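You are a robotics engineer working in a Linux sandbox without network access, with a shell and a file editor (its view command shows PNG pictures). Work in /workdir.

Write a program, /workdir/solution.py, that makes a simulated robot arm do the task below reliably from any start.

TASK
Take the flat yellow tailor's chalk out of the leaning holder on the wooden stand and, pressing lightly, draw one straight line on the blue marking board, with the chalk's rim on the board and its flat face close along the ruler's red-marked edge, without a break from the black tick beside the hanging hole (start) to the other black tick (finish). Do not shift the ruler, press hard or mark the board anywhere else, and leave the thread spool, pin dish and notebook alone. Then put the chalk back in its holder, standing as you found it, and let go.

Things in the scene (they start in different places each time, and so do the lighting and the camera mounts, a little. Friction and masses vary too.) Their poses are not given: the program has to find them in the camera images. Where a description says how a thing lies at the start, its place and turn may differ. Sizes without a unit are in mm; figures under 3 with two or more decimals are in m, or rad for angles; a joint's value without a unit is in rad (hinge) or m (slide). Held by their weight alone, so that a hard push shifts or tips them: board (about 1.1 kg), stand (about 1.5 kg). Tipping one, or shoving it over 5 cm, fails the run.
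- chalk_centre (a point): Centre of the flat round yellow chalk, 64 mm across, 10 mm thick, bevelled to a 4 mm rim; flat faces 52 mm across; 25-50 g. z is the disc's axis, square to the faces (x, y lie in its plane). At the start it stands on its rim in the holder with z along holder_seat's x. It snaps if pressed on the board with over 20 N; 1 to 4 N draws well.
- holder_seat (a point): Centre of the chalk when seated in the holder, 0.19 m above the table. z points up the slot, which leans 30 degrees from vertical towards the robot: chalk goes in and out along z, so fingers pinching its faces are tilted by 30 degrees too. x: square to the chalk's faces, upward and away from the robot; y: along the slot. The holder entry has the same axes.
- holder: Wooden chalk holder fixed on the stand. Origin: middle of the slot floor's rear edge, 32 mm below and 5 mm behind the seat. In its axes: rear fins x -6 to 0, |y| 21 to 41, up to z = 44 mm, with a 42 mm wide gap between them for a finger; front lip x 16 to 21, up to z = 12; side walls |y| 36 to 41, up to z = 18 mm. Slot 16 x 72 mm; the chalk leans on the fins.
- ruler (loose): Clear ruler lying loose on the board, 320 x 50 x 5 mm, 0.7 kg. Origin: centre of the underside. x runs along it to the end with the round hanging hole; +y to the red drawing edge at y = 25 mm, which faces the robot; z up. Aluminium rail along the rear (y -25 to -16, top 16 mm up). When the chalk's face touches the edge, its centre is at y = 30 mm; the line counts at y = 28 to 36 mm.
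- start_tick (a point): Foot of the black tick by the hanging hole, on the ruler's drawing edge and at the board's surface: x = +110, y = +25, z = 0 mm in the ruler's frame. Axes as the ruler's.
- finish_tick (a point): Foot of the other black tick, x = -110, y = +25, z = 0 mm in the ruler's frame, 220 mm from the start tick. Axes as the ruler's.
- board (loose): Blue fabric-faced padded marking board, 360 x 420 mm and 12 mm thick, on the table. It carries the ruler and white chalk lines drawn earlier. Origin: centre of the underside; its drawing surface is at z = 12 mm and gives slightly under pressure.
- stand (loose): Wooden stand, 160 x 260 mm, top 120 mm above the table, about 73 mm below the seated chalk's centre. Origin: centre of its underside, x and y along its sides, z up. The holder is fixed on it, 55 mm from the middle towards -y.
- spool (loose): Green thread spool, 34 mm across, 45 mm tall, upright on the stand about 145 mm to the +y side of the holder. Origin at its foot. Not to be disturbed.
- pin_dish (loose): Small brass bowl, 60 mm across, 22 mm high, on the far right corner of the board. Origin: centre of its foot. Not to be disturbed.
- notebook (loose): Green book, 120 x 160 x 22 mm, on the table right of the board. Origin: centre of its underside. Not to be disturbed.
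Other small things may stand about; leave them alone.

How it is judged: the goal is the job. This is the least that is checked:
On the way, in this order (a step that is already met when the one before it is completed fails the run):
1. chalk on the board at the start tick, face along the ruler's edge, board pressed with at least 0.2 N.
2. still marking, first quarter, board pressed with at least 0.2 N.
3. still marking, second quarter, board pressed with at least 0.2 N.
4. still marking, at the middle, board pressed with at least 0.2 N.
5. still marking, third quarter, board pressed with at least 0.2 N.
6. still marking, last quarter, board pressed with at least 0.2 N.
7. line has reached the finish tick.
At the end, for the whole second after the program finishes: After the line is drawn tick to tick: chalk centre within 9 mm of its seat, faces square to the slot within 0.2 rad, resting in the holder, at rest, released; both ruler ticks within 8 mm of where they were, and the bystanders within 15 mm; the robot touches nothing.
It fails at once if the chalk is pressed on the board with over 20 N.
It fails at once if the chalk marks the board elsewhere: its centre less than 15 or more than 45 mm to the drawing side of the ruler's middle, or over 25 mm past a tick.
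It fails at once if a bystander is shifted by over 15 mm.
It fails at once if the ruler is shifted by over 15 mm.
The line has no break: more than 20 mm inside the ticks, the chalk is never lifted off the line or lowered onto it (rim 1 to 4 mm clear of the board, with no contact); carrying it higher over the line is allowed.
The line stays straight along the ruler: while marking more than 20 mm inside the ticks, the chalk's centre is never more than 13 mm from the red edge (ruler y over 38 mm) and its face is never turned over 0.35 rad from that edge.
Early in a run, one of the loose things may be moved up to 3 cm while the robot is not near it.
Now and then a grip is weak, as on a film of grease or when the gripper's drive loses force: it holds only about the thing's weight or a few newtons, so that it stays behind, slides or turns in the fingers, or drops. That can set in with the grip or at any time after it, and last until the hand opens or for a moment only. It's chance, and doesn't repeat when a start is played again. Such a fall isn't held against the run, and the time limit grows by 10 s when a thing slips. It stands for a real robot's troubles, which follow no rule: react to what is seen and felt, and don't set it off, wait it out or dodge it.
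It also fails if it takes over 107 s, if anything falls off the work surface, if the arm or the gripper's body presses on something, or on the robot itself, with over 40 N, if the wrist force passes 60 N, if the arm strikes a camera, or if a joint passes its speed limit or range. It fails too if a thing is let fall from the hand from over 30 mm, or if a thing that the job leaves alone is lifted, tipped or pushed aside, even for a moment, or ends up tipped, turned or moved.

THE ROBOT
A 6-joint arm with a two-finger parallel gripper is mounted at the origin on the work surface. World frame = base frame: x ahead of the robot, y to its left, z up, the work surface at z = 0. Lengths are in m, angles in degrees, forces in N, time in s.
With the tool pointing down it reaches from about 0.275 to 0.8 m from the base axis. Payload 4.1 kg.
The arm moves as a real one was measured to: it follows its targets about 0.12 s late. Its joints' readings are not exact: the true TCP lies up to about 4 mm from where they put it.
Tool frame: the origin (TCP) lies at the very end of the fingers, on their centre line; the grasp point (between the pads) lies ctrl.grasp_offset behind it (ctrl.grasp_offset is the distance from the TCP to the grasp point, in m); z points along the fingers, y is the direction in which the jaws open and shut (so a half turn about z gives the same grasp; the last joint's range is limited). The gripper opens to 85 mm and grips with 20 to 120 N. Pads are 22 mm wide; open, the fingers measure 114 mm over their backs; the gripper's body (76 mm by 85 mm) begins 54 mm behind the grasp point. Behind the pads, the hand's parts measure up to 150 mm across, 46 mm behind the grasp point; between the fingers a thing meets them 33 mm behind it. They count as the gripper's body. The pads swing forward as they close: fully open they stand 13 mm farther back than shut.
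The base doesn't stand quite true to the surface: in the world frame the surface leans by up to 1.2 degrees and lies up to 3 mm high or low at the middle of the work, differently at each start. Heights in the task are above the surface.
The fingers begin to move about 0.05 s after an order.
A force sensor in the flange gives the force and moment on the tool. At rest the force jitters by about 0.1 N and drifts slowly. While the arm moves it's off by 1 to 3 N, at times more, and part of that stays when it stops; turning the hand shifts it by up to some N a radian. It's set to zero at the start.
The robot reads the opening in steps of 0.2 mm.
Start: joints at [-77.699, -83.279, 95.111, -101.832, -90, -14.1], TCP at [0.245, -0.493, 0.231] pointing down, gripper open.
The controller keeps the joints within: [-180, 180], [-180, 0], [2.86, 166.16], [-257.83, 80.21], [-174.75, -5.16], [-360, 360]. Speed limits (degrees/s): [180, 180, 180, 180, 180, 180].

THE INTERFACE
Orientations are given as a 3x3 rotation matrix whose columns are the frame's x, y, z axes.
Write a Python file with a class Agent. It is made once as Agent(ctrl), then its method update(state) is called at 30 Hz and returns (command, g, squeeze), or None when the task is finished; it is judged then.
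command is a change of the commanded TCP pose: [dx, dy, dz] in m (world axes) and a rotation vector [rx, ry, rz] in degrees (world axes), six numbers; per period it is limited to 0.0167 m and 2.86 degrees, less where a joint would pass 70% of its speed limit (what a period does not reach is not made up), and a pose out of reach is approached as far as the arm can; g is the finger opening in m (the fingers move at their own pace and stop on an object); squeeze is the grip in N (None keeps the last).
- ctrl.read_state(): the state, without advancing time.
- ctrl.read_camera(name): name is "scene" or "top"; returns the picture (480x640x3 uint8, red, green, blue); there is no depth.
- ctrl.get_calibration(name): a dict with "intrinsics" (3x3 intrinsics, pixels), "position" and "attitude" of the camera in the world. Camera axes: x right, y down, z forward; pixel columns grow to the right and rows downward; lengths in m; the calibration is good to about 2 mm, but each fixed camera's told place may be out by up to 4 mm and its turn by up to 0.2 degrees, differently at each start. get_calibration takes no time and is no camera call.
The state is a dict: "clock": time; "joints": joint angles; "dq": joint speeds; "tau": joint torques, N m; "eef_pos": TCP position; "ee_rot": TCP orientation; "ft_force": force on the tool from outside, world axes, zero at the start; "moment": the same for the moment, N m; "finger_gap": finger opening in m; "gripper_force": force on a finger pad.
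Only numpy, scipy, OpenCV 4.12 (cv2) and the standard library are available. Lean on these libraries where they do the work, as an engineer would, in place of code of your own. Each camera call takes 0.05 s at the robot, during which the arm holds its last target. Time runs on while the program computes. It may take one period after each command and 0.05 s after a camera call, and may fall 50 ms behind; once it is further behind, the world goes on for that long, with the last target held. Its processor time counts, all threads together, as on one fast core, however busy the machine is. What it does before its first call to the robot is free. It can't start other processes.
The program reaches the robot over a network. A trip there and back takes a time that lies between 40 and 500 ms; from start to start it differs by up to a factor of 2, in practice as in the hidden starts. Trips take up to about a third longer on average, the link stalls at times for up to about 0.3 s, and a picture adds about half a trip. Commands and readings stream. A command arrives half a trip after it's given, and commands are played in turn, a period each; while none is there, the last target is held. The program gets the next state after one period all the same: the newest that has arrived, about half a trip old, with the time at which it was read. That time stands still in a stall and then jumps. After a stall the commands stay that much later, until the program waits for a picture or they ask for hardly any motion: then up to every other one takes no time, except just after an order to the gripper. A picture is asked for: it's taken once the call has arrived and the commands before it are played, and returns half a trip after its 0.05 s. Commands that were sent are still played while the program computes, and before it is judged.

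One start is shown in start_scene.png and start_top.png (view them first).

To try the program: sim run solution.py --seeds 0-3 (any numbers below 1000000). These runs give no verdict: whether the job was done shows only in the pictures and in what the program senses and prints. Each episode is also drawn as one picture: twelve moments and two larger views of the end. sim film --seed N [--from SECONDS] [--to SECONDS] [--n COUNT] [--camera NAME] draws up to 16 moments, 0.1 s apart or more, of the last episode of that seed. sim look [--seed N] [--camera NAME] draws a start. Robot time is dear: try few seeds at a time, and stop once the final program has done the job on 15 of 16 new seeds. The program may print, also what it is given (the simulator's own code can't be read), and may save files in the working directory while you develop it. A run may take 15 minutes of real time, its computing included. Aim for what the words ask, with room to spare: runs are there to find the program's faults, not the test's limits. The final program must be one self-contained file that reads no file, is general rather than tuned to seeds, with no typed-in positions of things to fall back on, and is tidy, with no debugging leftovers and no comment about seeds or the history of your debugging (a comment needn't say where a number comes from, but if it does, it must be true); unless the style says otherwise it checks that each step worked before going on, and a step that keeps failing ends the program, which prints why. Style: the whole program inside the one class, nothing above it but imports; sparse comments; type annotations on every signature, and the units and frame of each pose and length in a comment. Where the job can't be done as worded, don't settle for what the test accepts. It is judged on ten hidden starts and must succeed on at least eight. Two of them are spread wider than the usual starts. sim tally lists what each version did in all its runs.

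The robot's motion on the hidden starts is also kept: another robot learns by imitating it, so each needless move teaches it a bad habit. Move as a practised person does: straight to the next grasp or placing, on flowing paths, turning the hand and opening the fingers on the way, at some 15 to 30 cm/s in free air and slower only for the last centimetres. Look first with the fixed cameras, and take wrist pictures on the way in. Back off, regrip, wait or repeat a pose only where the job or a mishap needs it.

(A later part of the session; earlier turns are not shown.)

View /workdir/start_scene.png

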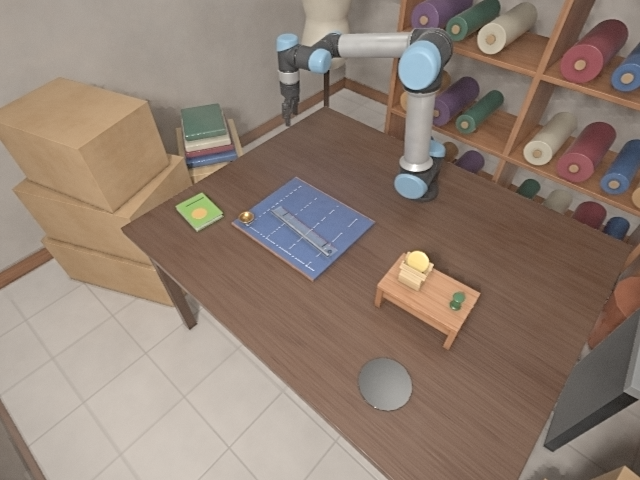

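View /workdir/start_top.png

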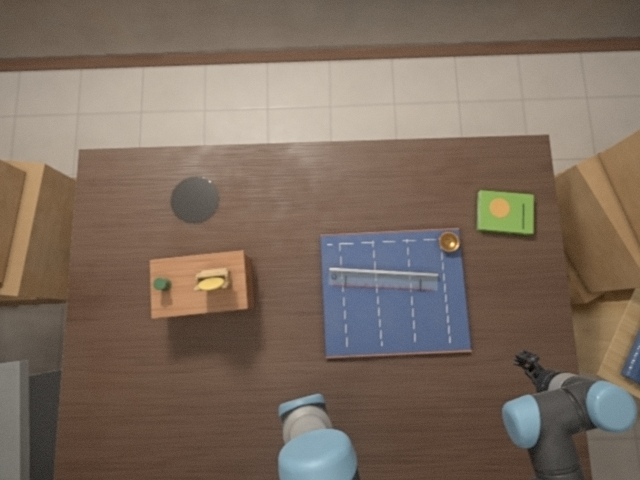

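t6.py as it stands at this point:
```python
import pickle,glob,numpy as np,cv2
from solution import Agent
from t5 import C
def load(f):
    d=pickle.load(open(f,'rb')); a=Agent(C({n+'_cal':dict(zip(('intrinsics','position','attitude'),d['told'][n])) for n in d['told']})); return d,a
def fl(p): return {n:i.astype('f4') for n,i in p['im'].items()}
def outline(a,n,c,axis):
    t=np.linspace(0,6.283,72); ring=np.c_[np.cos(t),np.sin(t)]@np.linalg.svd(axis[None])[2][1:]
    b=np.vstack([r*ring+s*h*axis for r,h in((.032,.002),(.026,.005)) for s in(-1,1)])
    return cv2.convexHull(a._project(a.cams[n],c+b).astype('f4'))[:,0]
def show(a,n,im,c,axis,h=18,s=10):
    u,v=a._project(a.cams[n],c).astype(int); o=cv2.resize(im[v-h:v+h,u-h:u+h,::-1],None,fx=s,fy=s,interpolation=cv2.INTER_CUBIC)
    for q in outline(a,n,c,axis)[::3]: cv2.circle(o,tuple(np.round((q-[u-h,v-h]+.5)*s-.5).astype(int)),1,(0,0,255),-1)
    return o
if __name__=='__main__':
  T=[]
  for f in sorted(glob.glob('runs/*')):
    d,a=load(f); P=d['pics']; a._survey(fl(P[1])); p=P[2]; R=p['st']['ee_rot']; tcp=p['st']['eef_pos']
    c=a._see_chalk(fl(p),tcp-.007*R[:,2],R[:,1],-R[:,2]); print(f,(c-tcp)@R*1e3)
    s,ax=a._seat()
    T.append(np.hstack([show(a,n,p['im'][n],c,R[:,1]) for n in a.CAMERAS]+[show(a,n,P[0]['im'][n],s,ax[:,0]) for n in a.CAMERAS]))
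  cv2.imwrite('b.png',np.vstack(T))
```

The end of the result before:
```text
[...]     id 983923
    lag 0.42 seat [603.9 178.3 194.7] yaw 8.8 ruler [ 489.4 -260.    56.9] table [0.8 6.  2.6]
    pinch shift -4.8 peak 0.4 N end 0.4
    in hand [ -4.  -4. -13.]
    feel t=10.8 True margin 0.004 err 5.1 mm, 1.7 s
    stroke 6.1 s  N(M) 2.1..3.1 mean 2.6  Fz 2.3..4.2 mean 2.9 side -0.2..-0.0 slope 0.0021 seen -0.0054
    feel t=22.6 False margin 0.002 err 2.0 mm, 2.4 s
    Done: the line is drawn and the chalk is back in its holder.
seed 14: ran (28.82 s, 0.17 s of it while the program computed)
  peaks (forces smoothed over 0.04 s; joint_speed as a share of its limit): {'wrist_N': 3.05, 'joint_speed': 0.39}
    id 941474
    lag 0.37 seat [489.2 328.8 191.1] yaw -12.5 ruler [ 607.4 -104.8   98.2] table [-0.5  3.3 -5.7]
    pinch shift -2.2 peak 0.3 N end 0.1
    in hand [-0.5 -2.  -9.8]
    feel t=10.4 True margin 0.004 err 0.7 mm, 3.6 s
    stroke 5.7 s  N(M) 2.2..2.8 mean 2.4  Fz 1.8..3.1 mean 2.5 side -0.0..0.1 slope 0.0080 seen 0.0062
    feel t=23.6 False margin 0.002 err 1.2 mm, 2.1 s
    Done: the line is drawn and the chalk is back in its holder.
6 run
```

```bash
cd /workdir; cat > vh.py <<'E'
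import sys
from t6 import *
T=[]
for arg in sys.argv[1:]:
    i,k=(arg+':2').split(':')[:2]; k=int(k)
    d,a=load(sorted(glob.glob('runs/%s*'%i))[-1]); P=d['pics']; a.images=fl(P[0]); a._survey()
    a.bare_board=fl(P[1]); a.images=fl(P[k]); a.pos,a.rot=P[k]['st']['eef_pos'],P[k]['st']['ee_rot']; r=[]
    for n in a.CAMERAS:
        g=a.pos-.007*a.rot[:,2]
        try: px=a._fit_held_chalk(n,a.bare_board); c=a._unproject(a.cams[n],px,g,a.UP); print(i,n,px-a._project(a.cams[n],g))
        except Exception as e: c=g; print(e)
        r.append(show(a,n,P[k]['im'][n],c,a.rot[:,1],h=30,s=6))
        y=np.clip(a._yellowness(a.images[n])*1000+100,0,255).astype('u1'); r.append(show(a,n,np.dstack([y]*3),g,a.rot[:,1],h=30,s=6))
    T.append(np.hstack(r))
cv2.imwrite('a.png',np.vstack(T))
E
python3 vh.py 914507 779297 409093 983923; sim film --seed 11 --from 18 --to 60 --n 16
```

View /workdir/a.png

```bash
cd /workdir; cat > vf.py <<'E'
import sys
from t6 import *
d,a=load(sorted(glob.glob('runs/%s*'%sys.argv[1]))[-1]); P=d['pics']; T=[]
for p in [P[int(i)] for i in sys.argv[2:]] or P:
    o=np.hstack([p['im']['top'][160:430,130:510,::-1],p['im']['scene'][110:380,200:520,::-1]]).copy(); cv2.putText(o,'%.1f'%p['st']['clock'],(5,15),0,.5,(0,255,255)); T.append(o)
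T+=[T[0]*0]*(len(T)%2); cv2.imwrite('b.png',cv2.resize(np.vstack([np.hstack(T[i:i+2]) for i in range(0,len(T),2)]),None,fx=1.3,fy=1.3))
E
python3 vf.py 779297
```

View /workdir/b.png

```text
914507 top [ 5.24375 -0.33125]
914507 scene [-0.88125 -0.6625 ]
779297 top [ 0.59375 -0.975  ]
779297 scene [-8.24375 14.25625]
409093 top [0.425 0.25 ]
409093 scene [ 0.525  -0.5625]
983923 top [ 0.58125 -1.24375]
983923 scene [-1.4125 -1.1375]
picture: /workdir/pics/part_1_11.png
```

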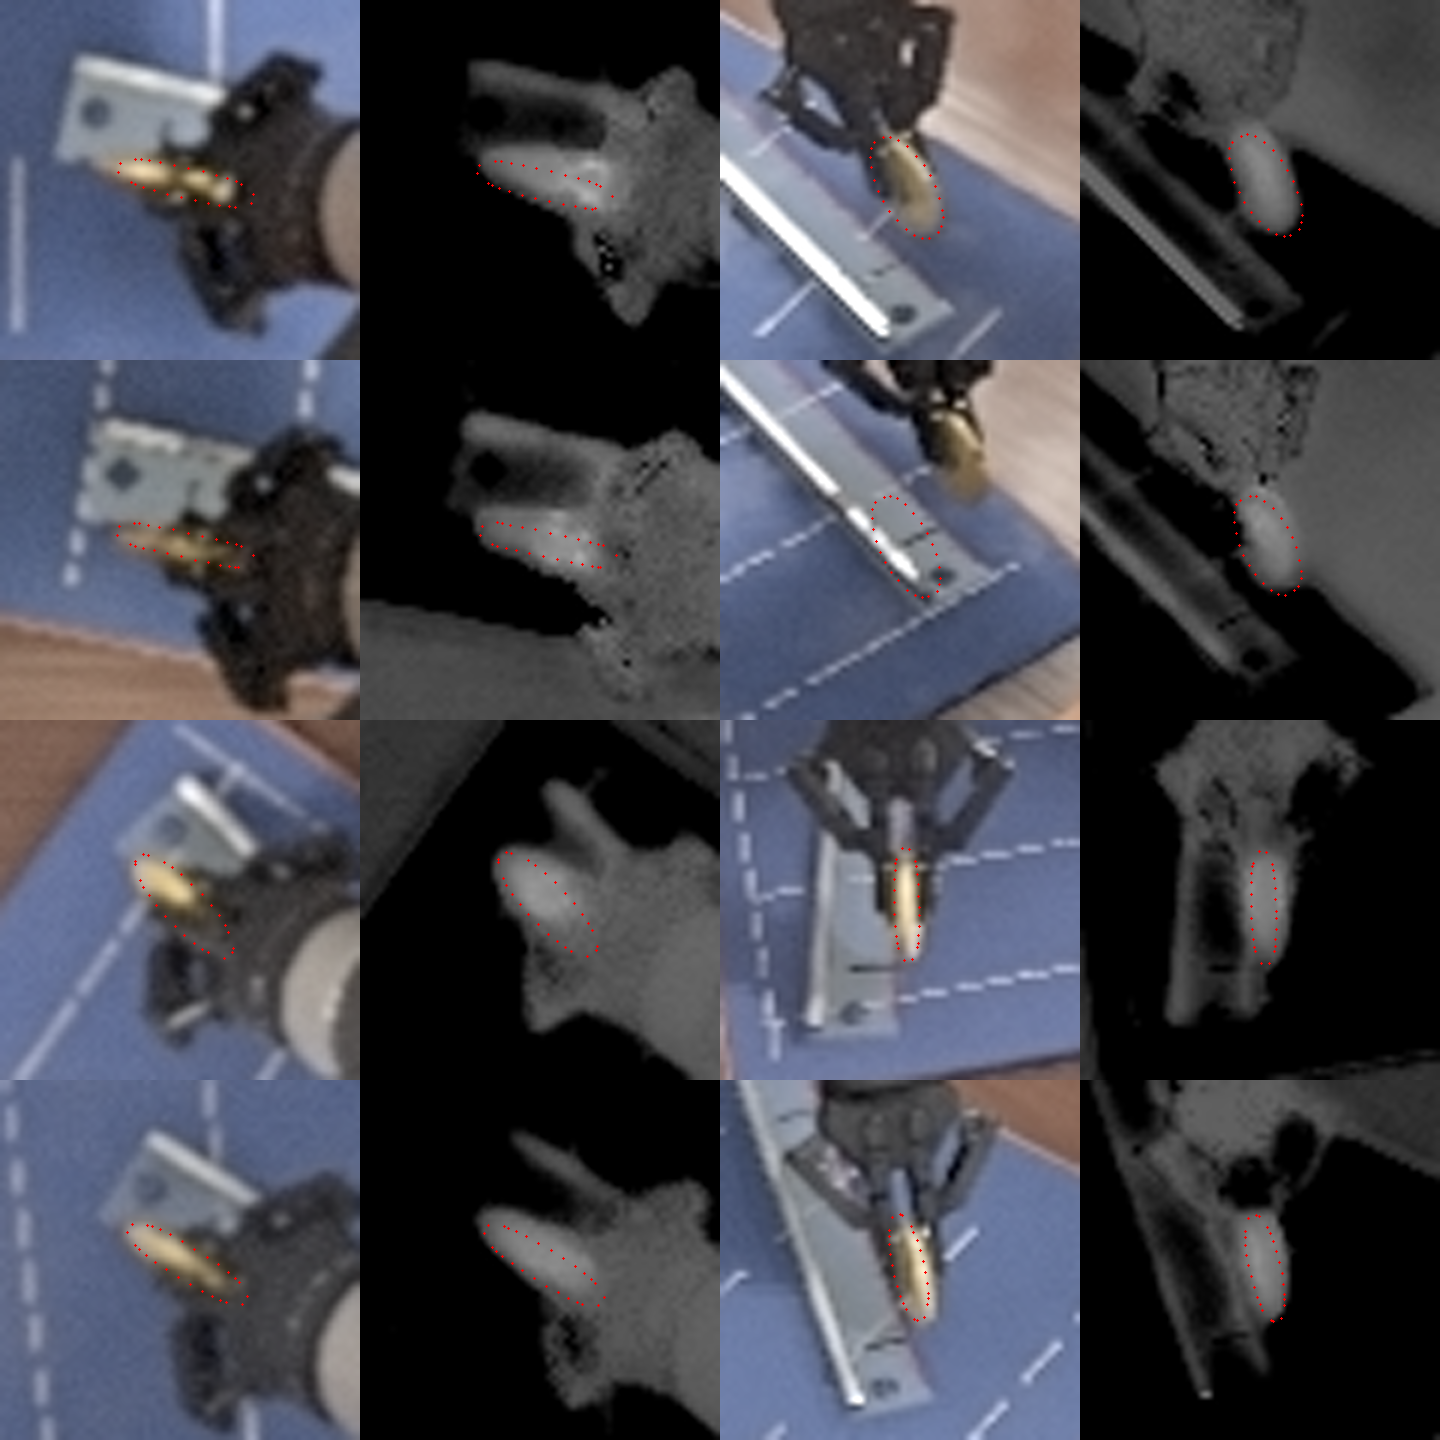

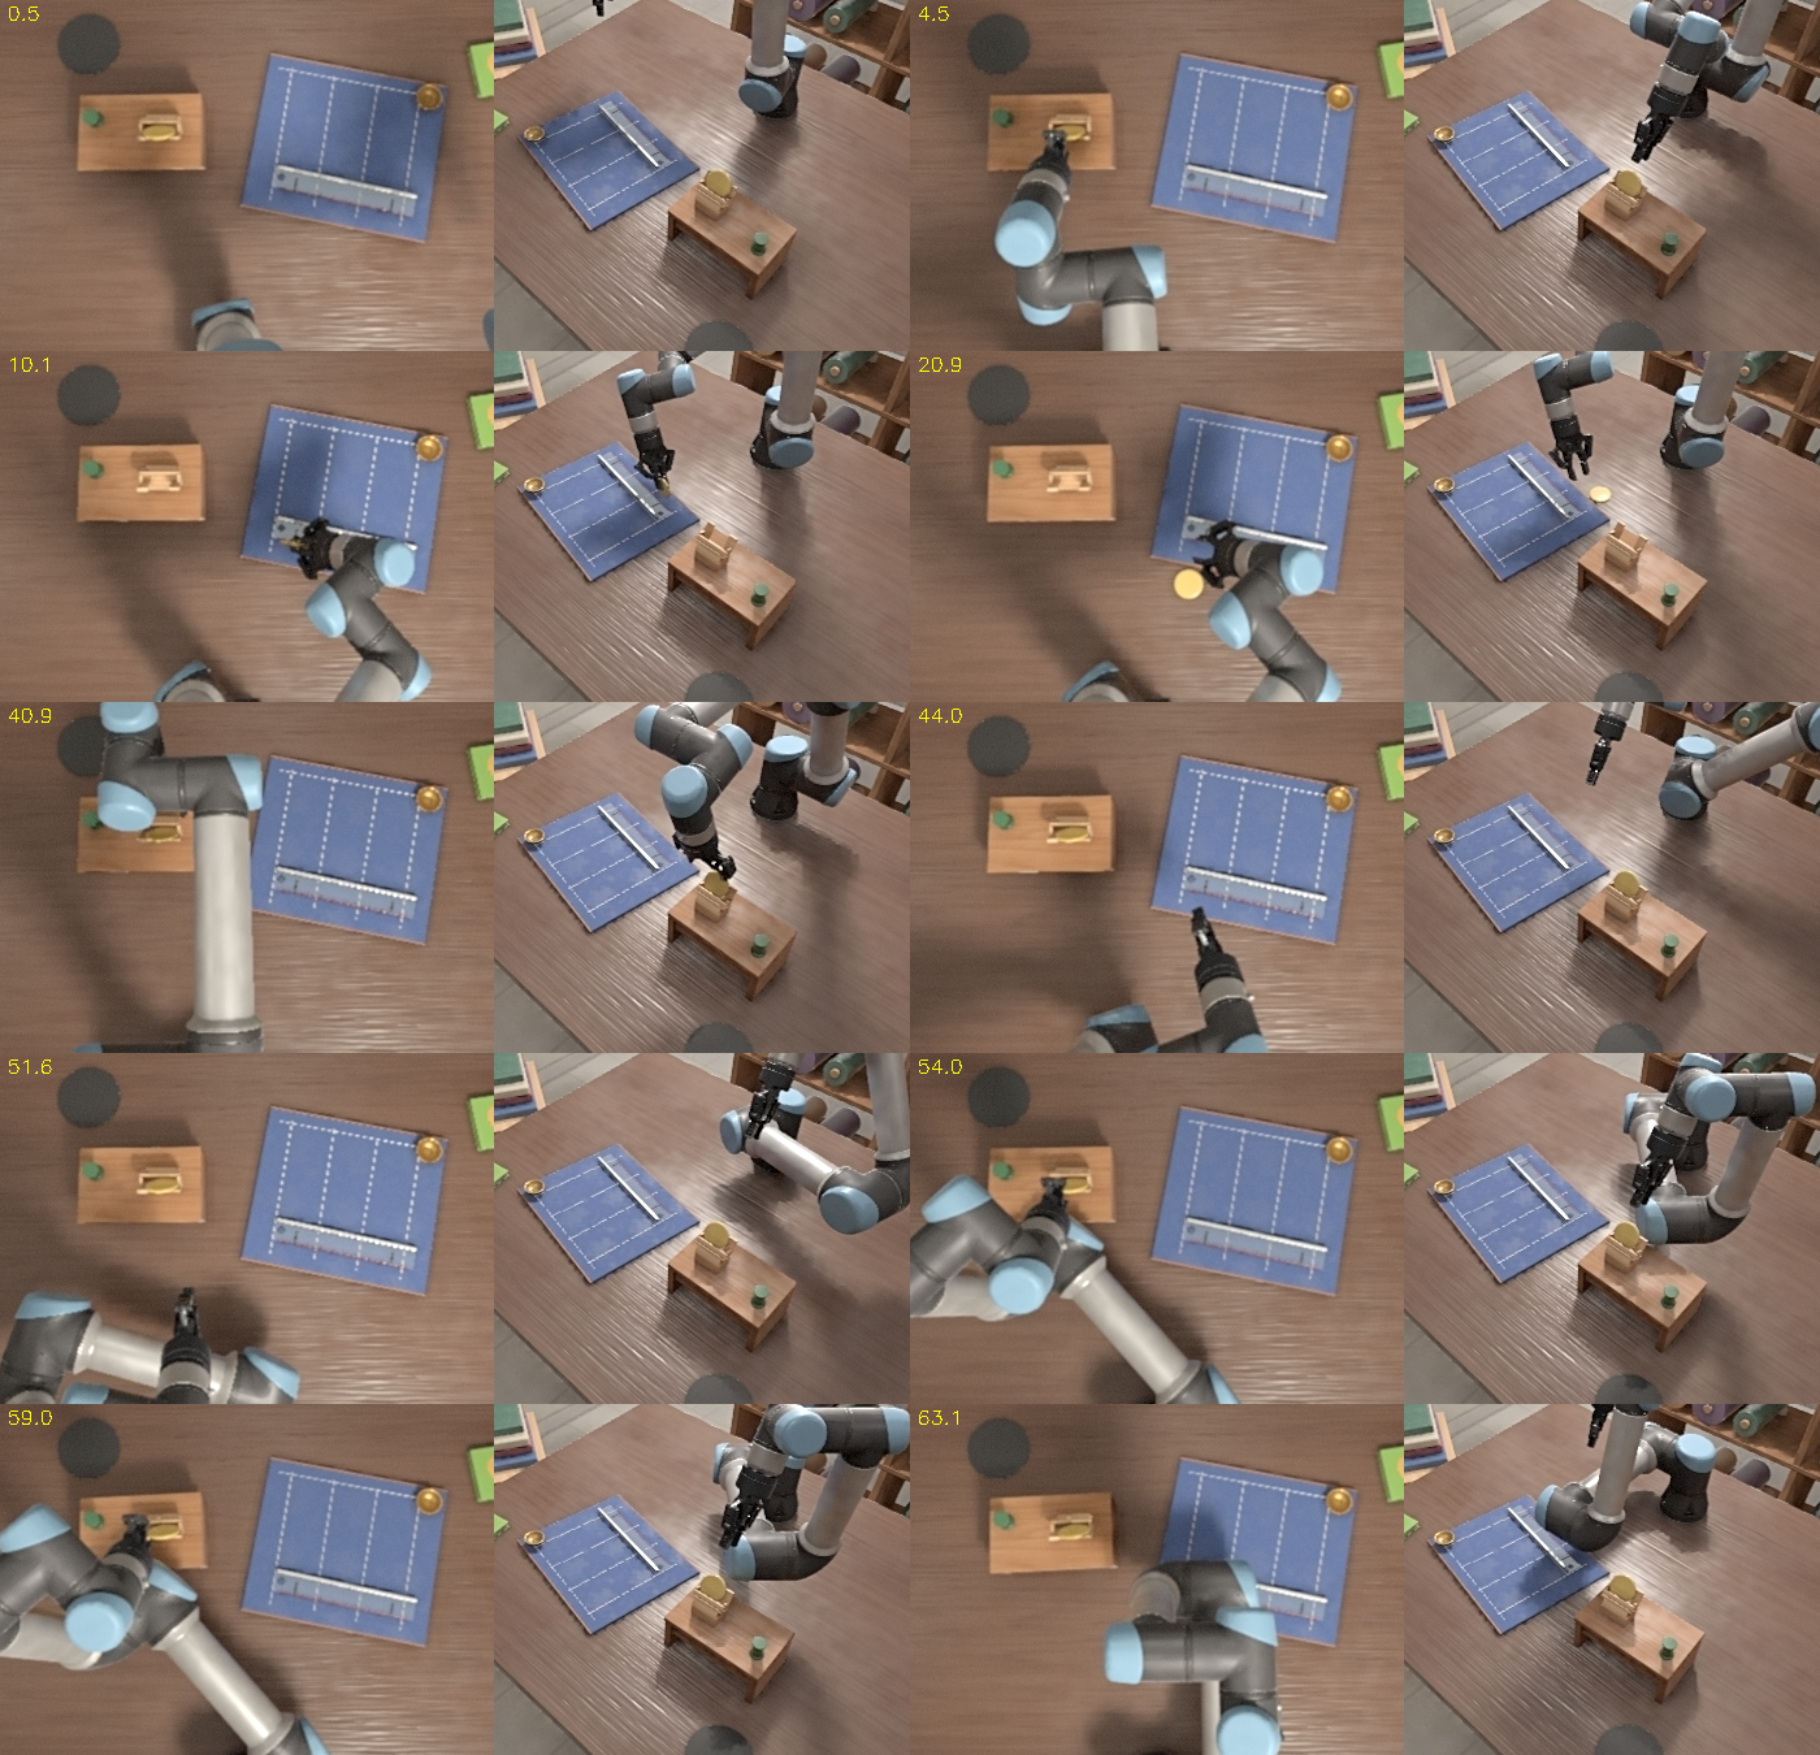

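```bash
cd /workdir; cat > kin.py <<'E'
import numpy as np,pickle,glob
from scipy.spatial.transform import Rotation as Ro
def fk(q,p):
    d=[p[0],0,0,p[3],p[4],p[5]];a=[0,p[1],p[2],0,0,0];al=[np.pi/2,0,0,np.pi/2,-np.pi/2,0]
    T=np.diag([-1.,-1,1,1]) if p[6]>.5 else np.eye(4)
    for i in range(6):
        c,s,ca,sa=np.cos(q[i]),np.sin(q[i]),np.cos(al[i]),np.sin(al[i])
        T=T@np.array([[c,-s*ca,s*sa,a[i]*c],[s,c*ca,-c*sa,a[i]*s],[0,sa,ca,d[i]],[0,0,0,1]])
    return T
if __name__=='__main__':
    from scipy.optimize import least_squares
    L=pickle.load(open(sorted(glob.glob('runs/779297*'))[-1],'rb'))['log']
    for fl in (0,1):
        r=least_squares(lambda p:np.concatenate([fk(np.radians(l['joints']),np.r_[p,fl])[:3,3]-l['eef_pos'] for l in L[::30]]),[.089,-.425,-.392,.109,.095,.27]); print(r.x,r.cost)
    print(fk(np.radians(L[0]['joints']),np.r_[r.x,1])[:3,:3].T@L[0]['ee_rot'])
    for l in L[::6]:
        if 39<l['clock']<46: print(round(l['clock'],1),l['tag'],l['joints'].round(),l['eef_pos'].round(3),l['cmd'].round(3))
E
python3 kin.py; python3 vf.py 409093 0 1 2 3
```

View /workdir/b.png

```text
[ 0.21590288  0.4805192   0.26982603 -0.13189065 -0.17189243 -0.2863321 ] 0.6877491213450709
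[ 0.163  -0.425  -0.392   0.134   0.1     0.2734] 8.198729063659656e-21
[[ 1.18432352e-15  1.00000000e+00 -1.98679816e-17]
 [-1.00000000e+00  1.12358456e-15 -2.42536631e-16]
 [-2.29907854e-16  3.41365097e-17  1.00000000e+00]]
39.2 _set_down [  1. -69.  81. -82. -89. 360.] [0.531 0.15  0.187] [0.531 0.163 0.187]
39.4 _set_down [  1. -69.  81. -82. -89. 360.] [0.532 0.15  0.187] [0.532 0.163 0.188]
39.6 _set_down [  1. -69.  81. -82. -89. 360.] [0.532 0.15  0.187] [0.537 0.163 0.203]
39.8 _set_down [  1. -69.  81. -82. -89. 360.] [0.532 0.15  0.188] [0.548 0.164 0.231]
40.0 _set_down [  1. -69.  78. -80. -89. 360.] [0.537 0.15  0.202] [0.553 0.164 0.246]
40.2 _stop_and_look [  1. -68.  73. -75. -89. 360.] [0.548 0.15  0.23 ] [0.554 0.164 0.248]
41.0 _pick [  1. -67.  69. -72. -89. 360.] [0.554 0.15  0.248] [0.553 0.151 0.248]
41.2 _pick [  1. -67.  69. -72. -89. 360.] [0.554 0.15  0.248] [0.546 0.152 0.247]
41.4 _pick [  0. -69.  72. -74. -89. 360.] [0.551 0.144 0.247] [0.539 0.154 0.248]
41.6 _pick [ -4. -73.  78. -79. -86. 360.] [0.543 0.12  0.247] [0.535 0.155 0.248]
41.8 _pick [ -9. -79.  86. -84. -82. 360.] [0.532 0.085 0.248] [0.53  0.156 0.248]
42.0 _pick [-15. -84.  93. -90. -79. 360.] [0.52  0.053 0.248] [0.526 0.157 0.248]
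42.2 _pick [-21. -90. 100. -95. -75. 360.] [0.505 0.021 0.249] [0.522 0.158 0.249]
42.4 _pick [-29. -96. 107. -99. -71. 360.] [ 0.485 -0.01   0.249] [0.518 0.159 0.249]
42.6 _pick [ -36. -102.  114. -103.  -67.  360.] [ 0.463 -0.037  0.25 ] [0.514 0.16  0.249]
42.8 _pick [ -43. -109.  120. -105.  -63.  360.] [ 0.439 -0.058  0.25 ] [0.509 0.161 0.249]
43.0 _pick [ -52. -117.  127. -106.  -58.  360.] [ 0.412 -0.076  0.251] [0.503 0.163 0.247]
43.2 _pick [ -60. -126.  133. -104.  -54.  360.] [ 0.388 -0.087  0.25 ] [0.501 0.164 0.244]
43.4 _pick [ -67. -133.  137. -102.  -51.  360.] [ 0.372 -0.091  0.247] [ 0.368 -0.092  0.245]
44.4 _pick [ -69. -135.  139. -102.  -50.  360.] [ 0.368 -0.092  0.245] [ 0.372 -0.086  0.245]
44.5 _pick [ -69. -135.  139. -101.  -50.  360.] [ 0.367 -0.091  0.245] [ 0.381 -0.069  0.244]
44.7 _pick [ -69. -136.  139. -100.  -50.  360.] [ 0.364 -0.087  0.245] [ 0.39  -0.051  0.244]
45.0 _pick [ -70. -140.  139.  -97.  -50.  360.] [ 0.357 -0.076  0.244] [ 0.399 -0.033  0.243]
45.1 _pick [ -71. -142.  139.  -94.  -50.  360.] [ 0.352 -0.069  0.244] [ 0.409 -0.016  0.243]
45.4 _pick [ -72. -145.  140.  -90.  -50.  360.] [ 0.344 -0.056  0.244] [0.418 0.002 0.243]
45.6 _pick [ -73. -149.  140.  -86.  -50.  360.] [ 0.336 -0.044  0.244] [0.428 0.02  0.242]
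45.8 _pick [ -74. -153.  140.  -82.  -51.  360.] [ 0.33  -0.032  0.243] [0.437 0.037 0.242]
45.9 _pick [ -75. -155.  140.  -79.  -51.  360.] [ 0.325 -0.023  0.243] [0.446 0.055 0.242]
```

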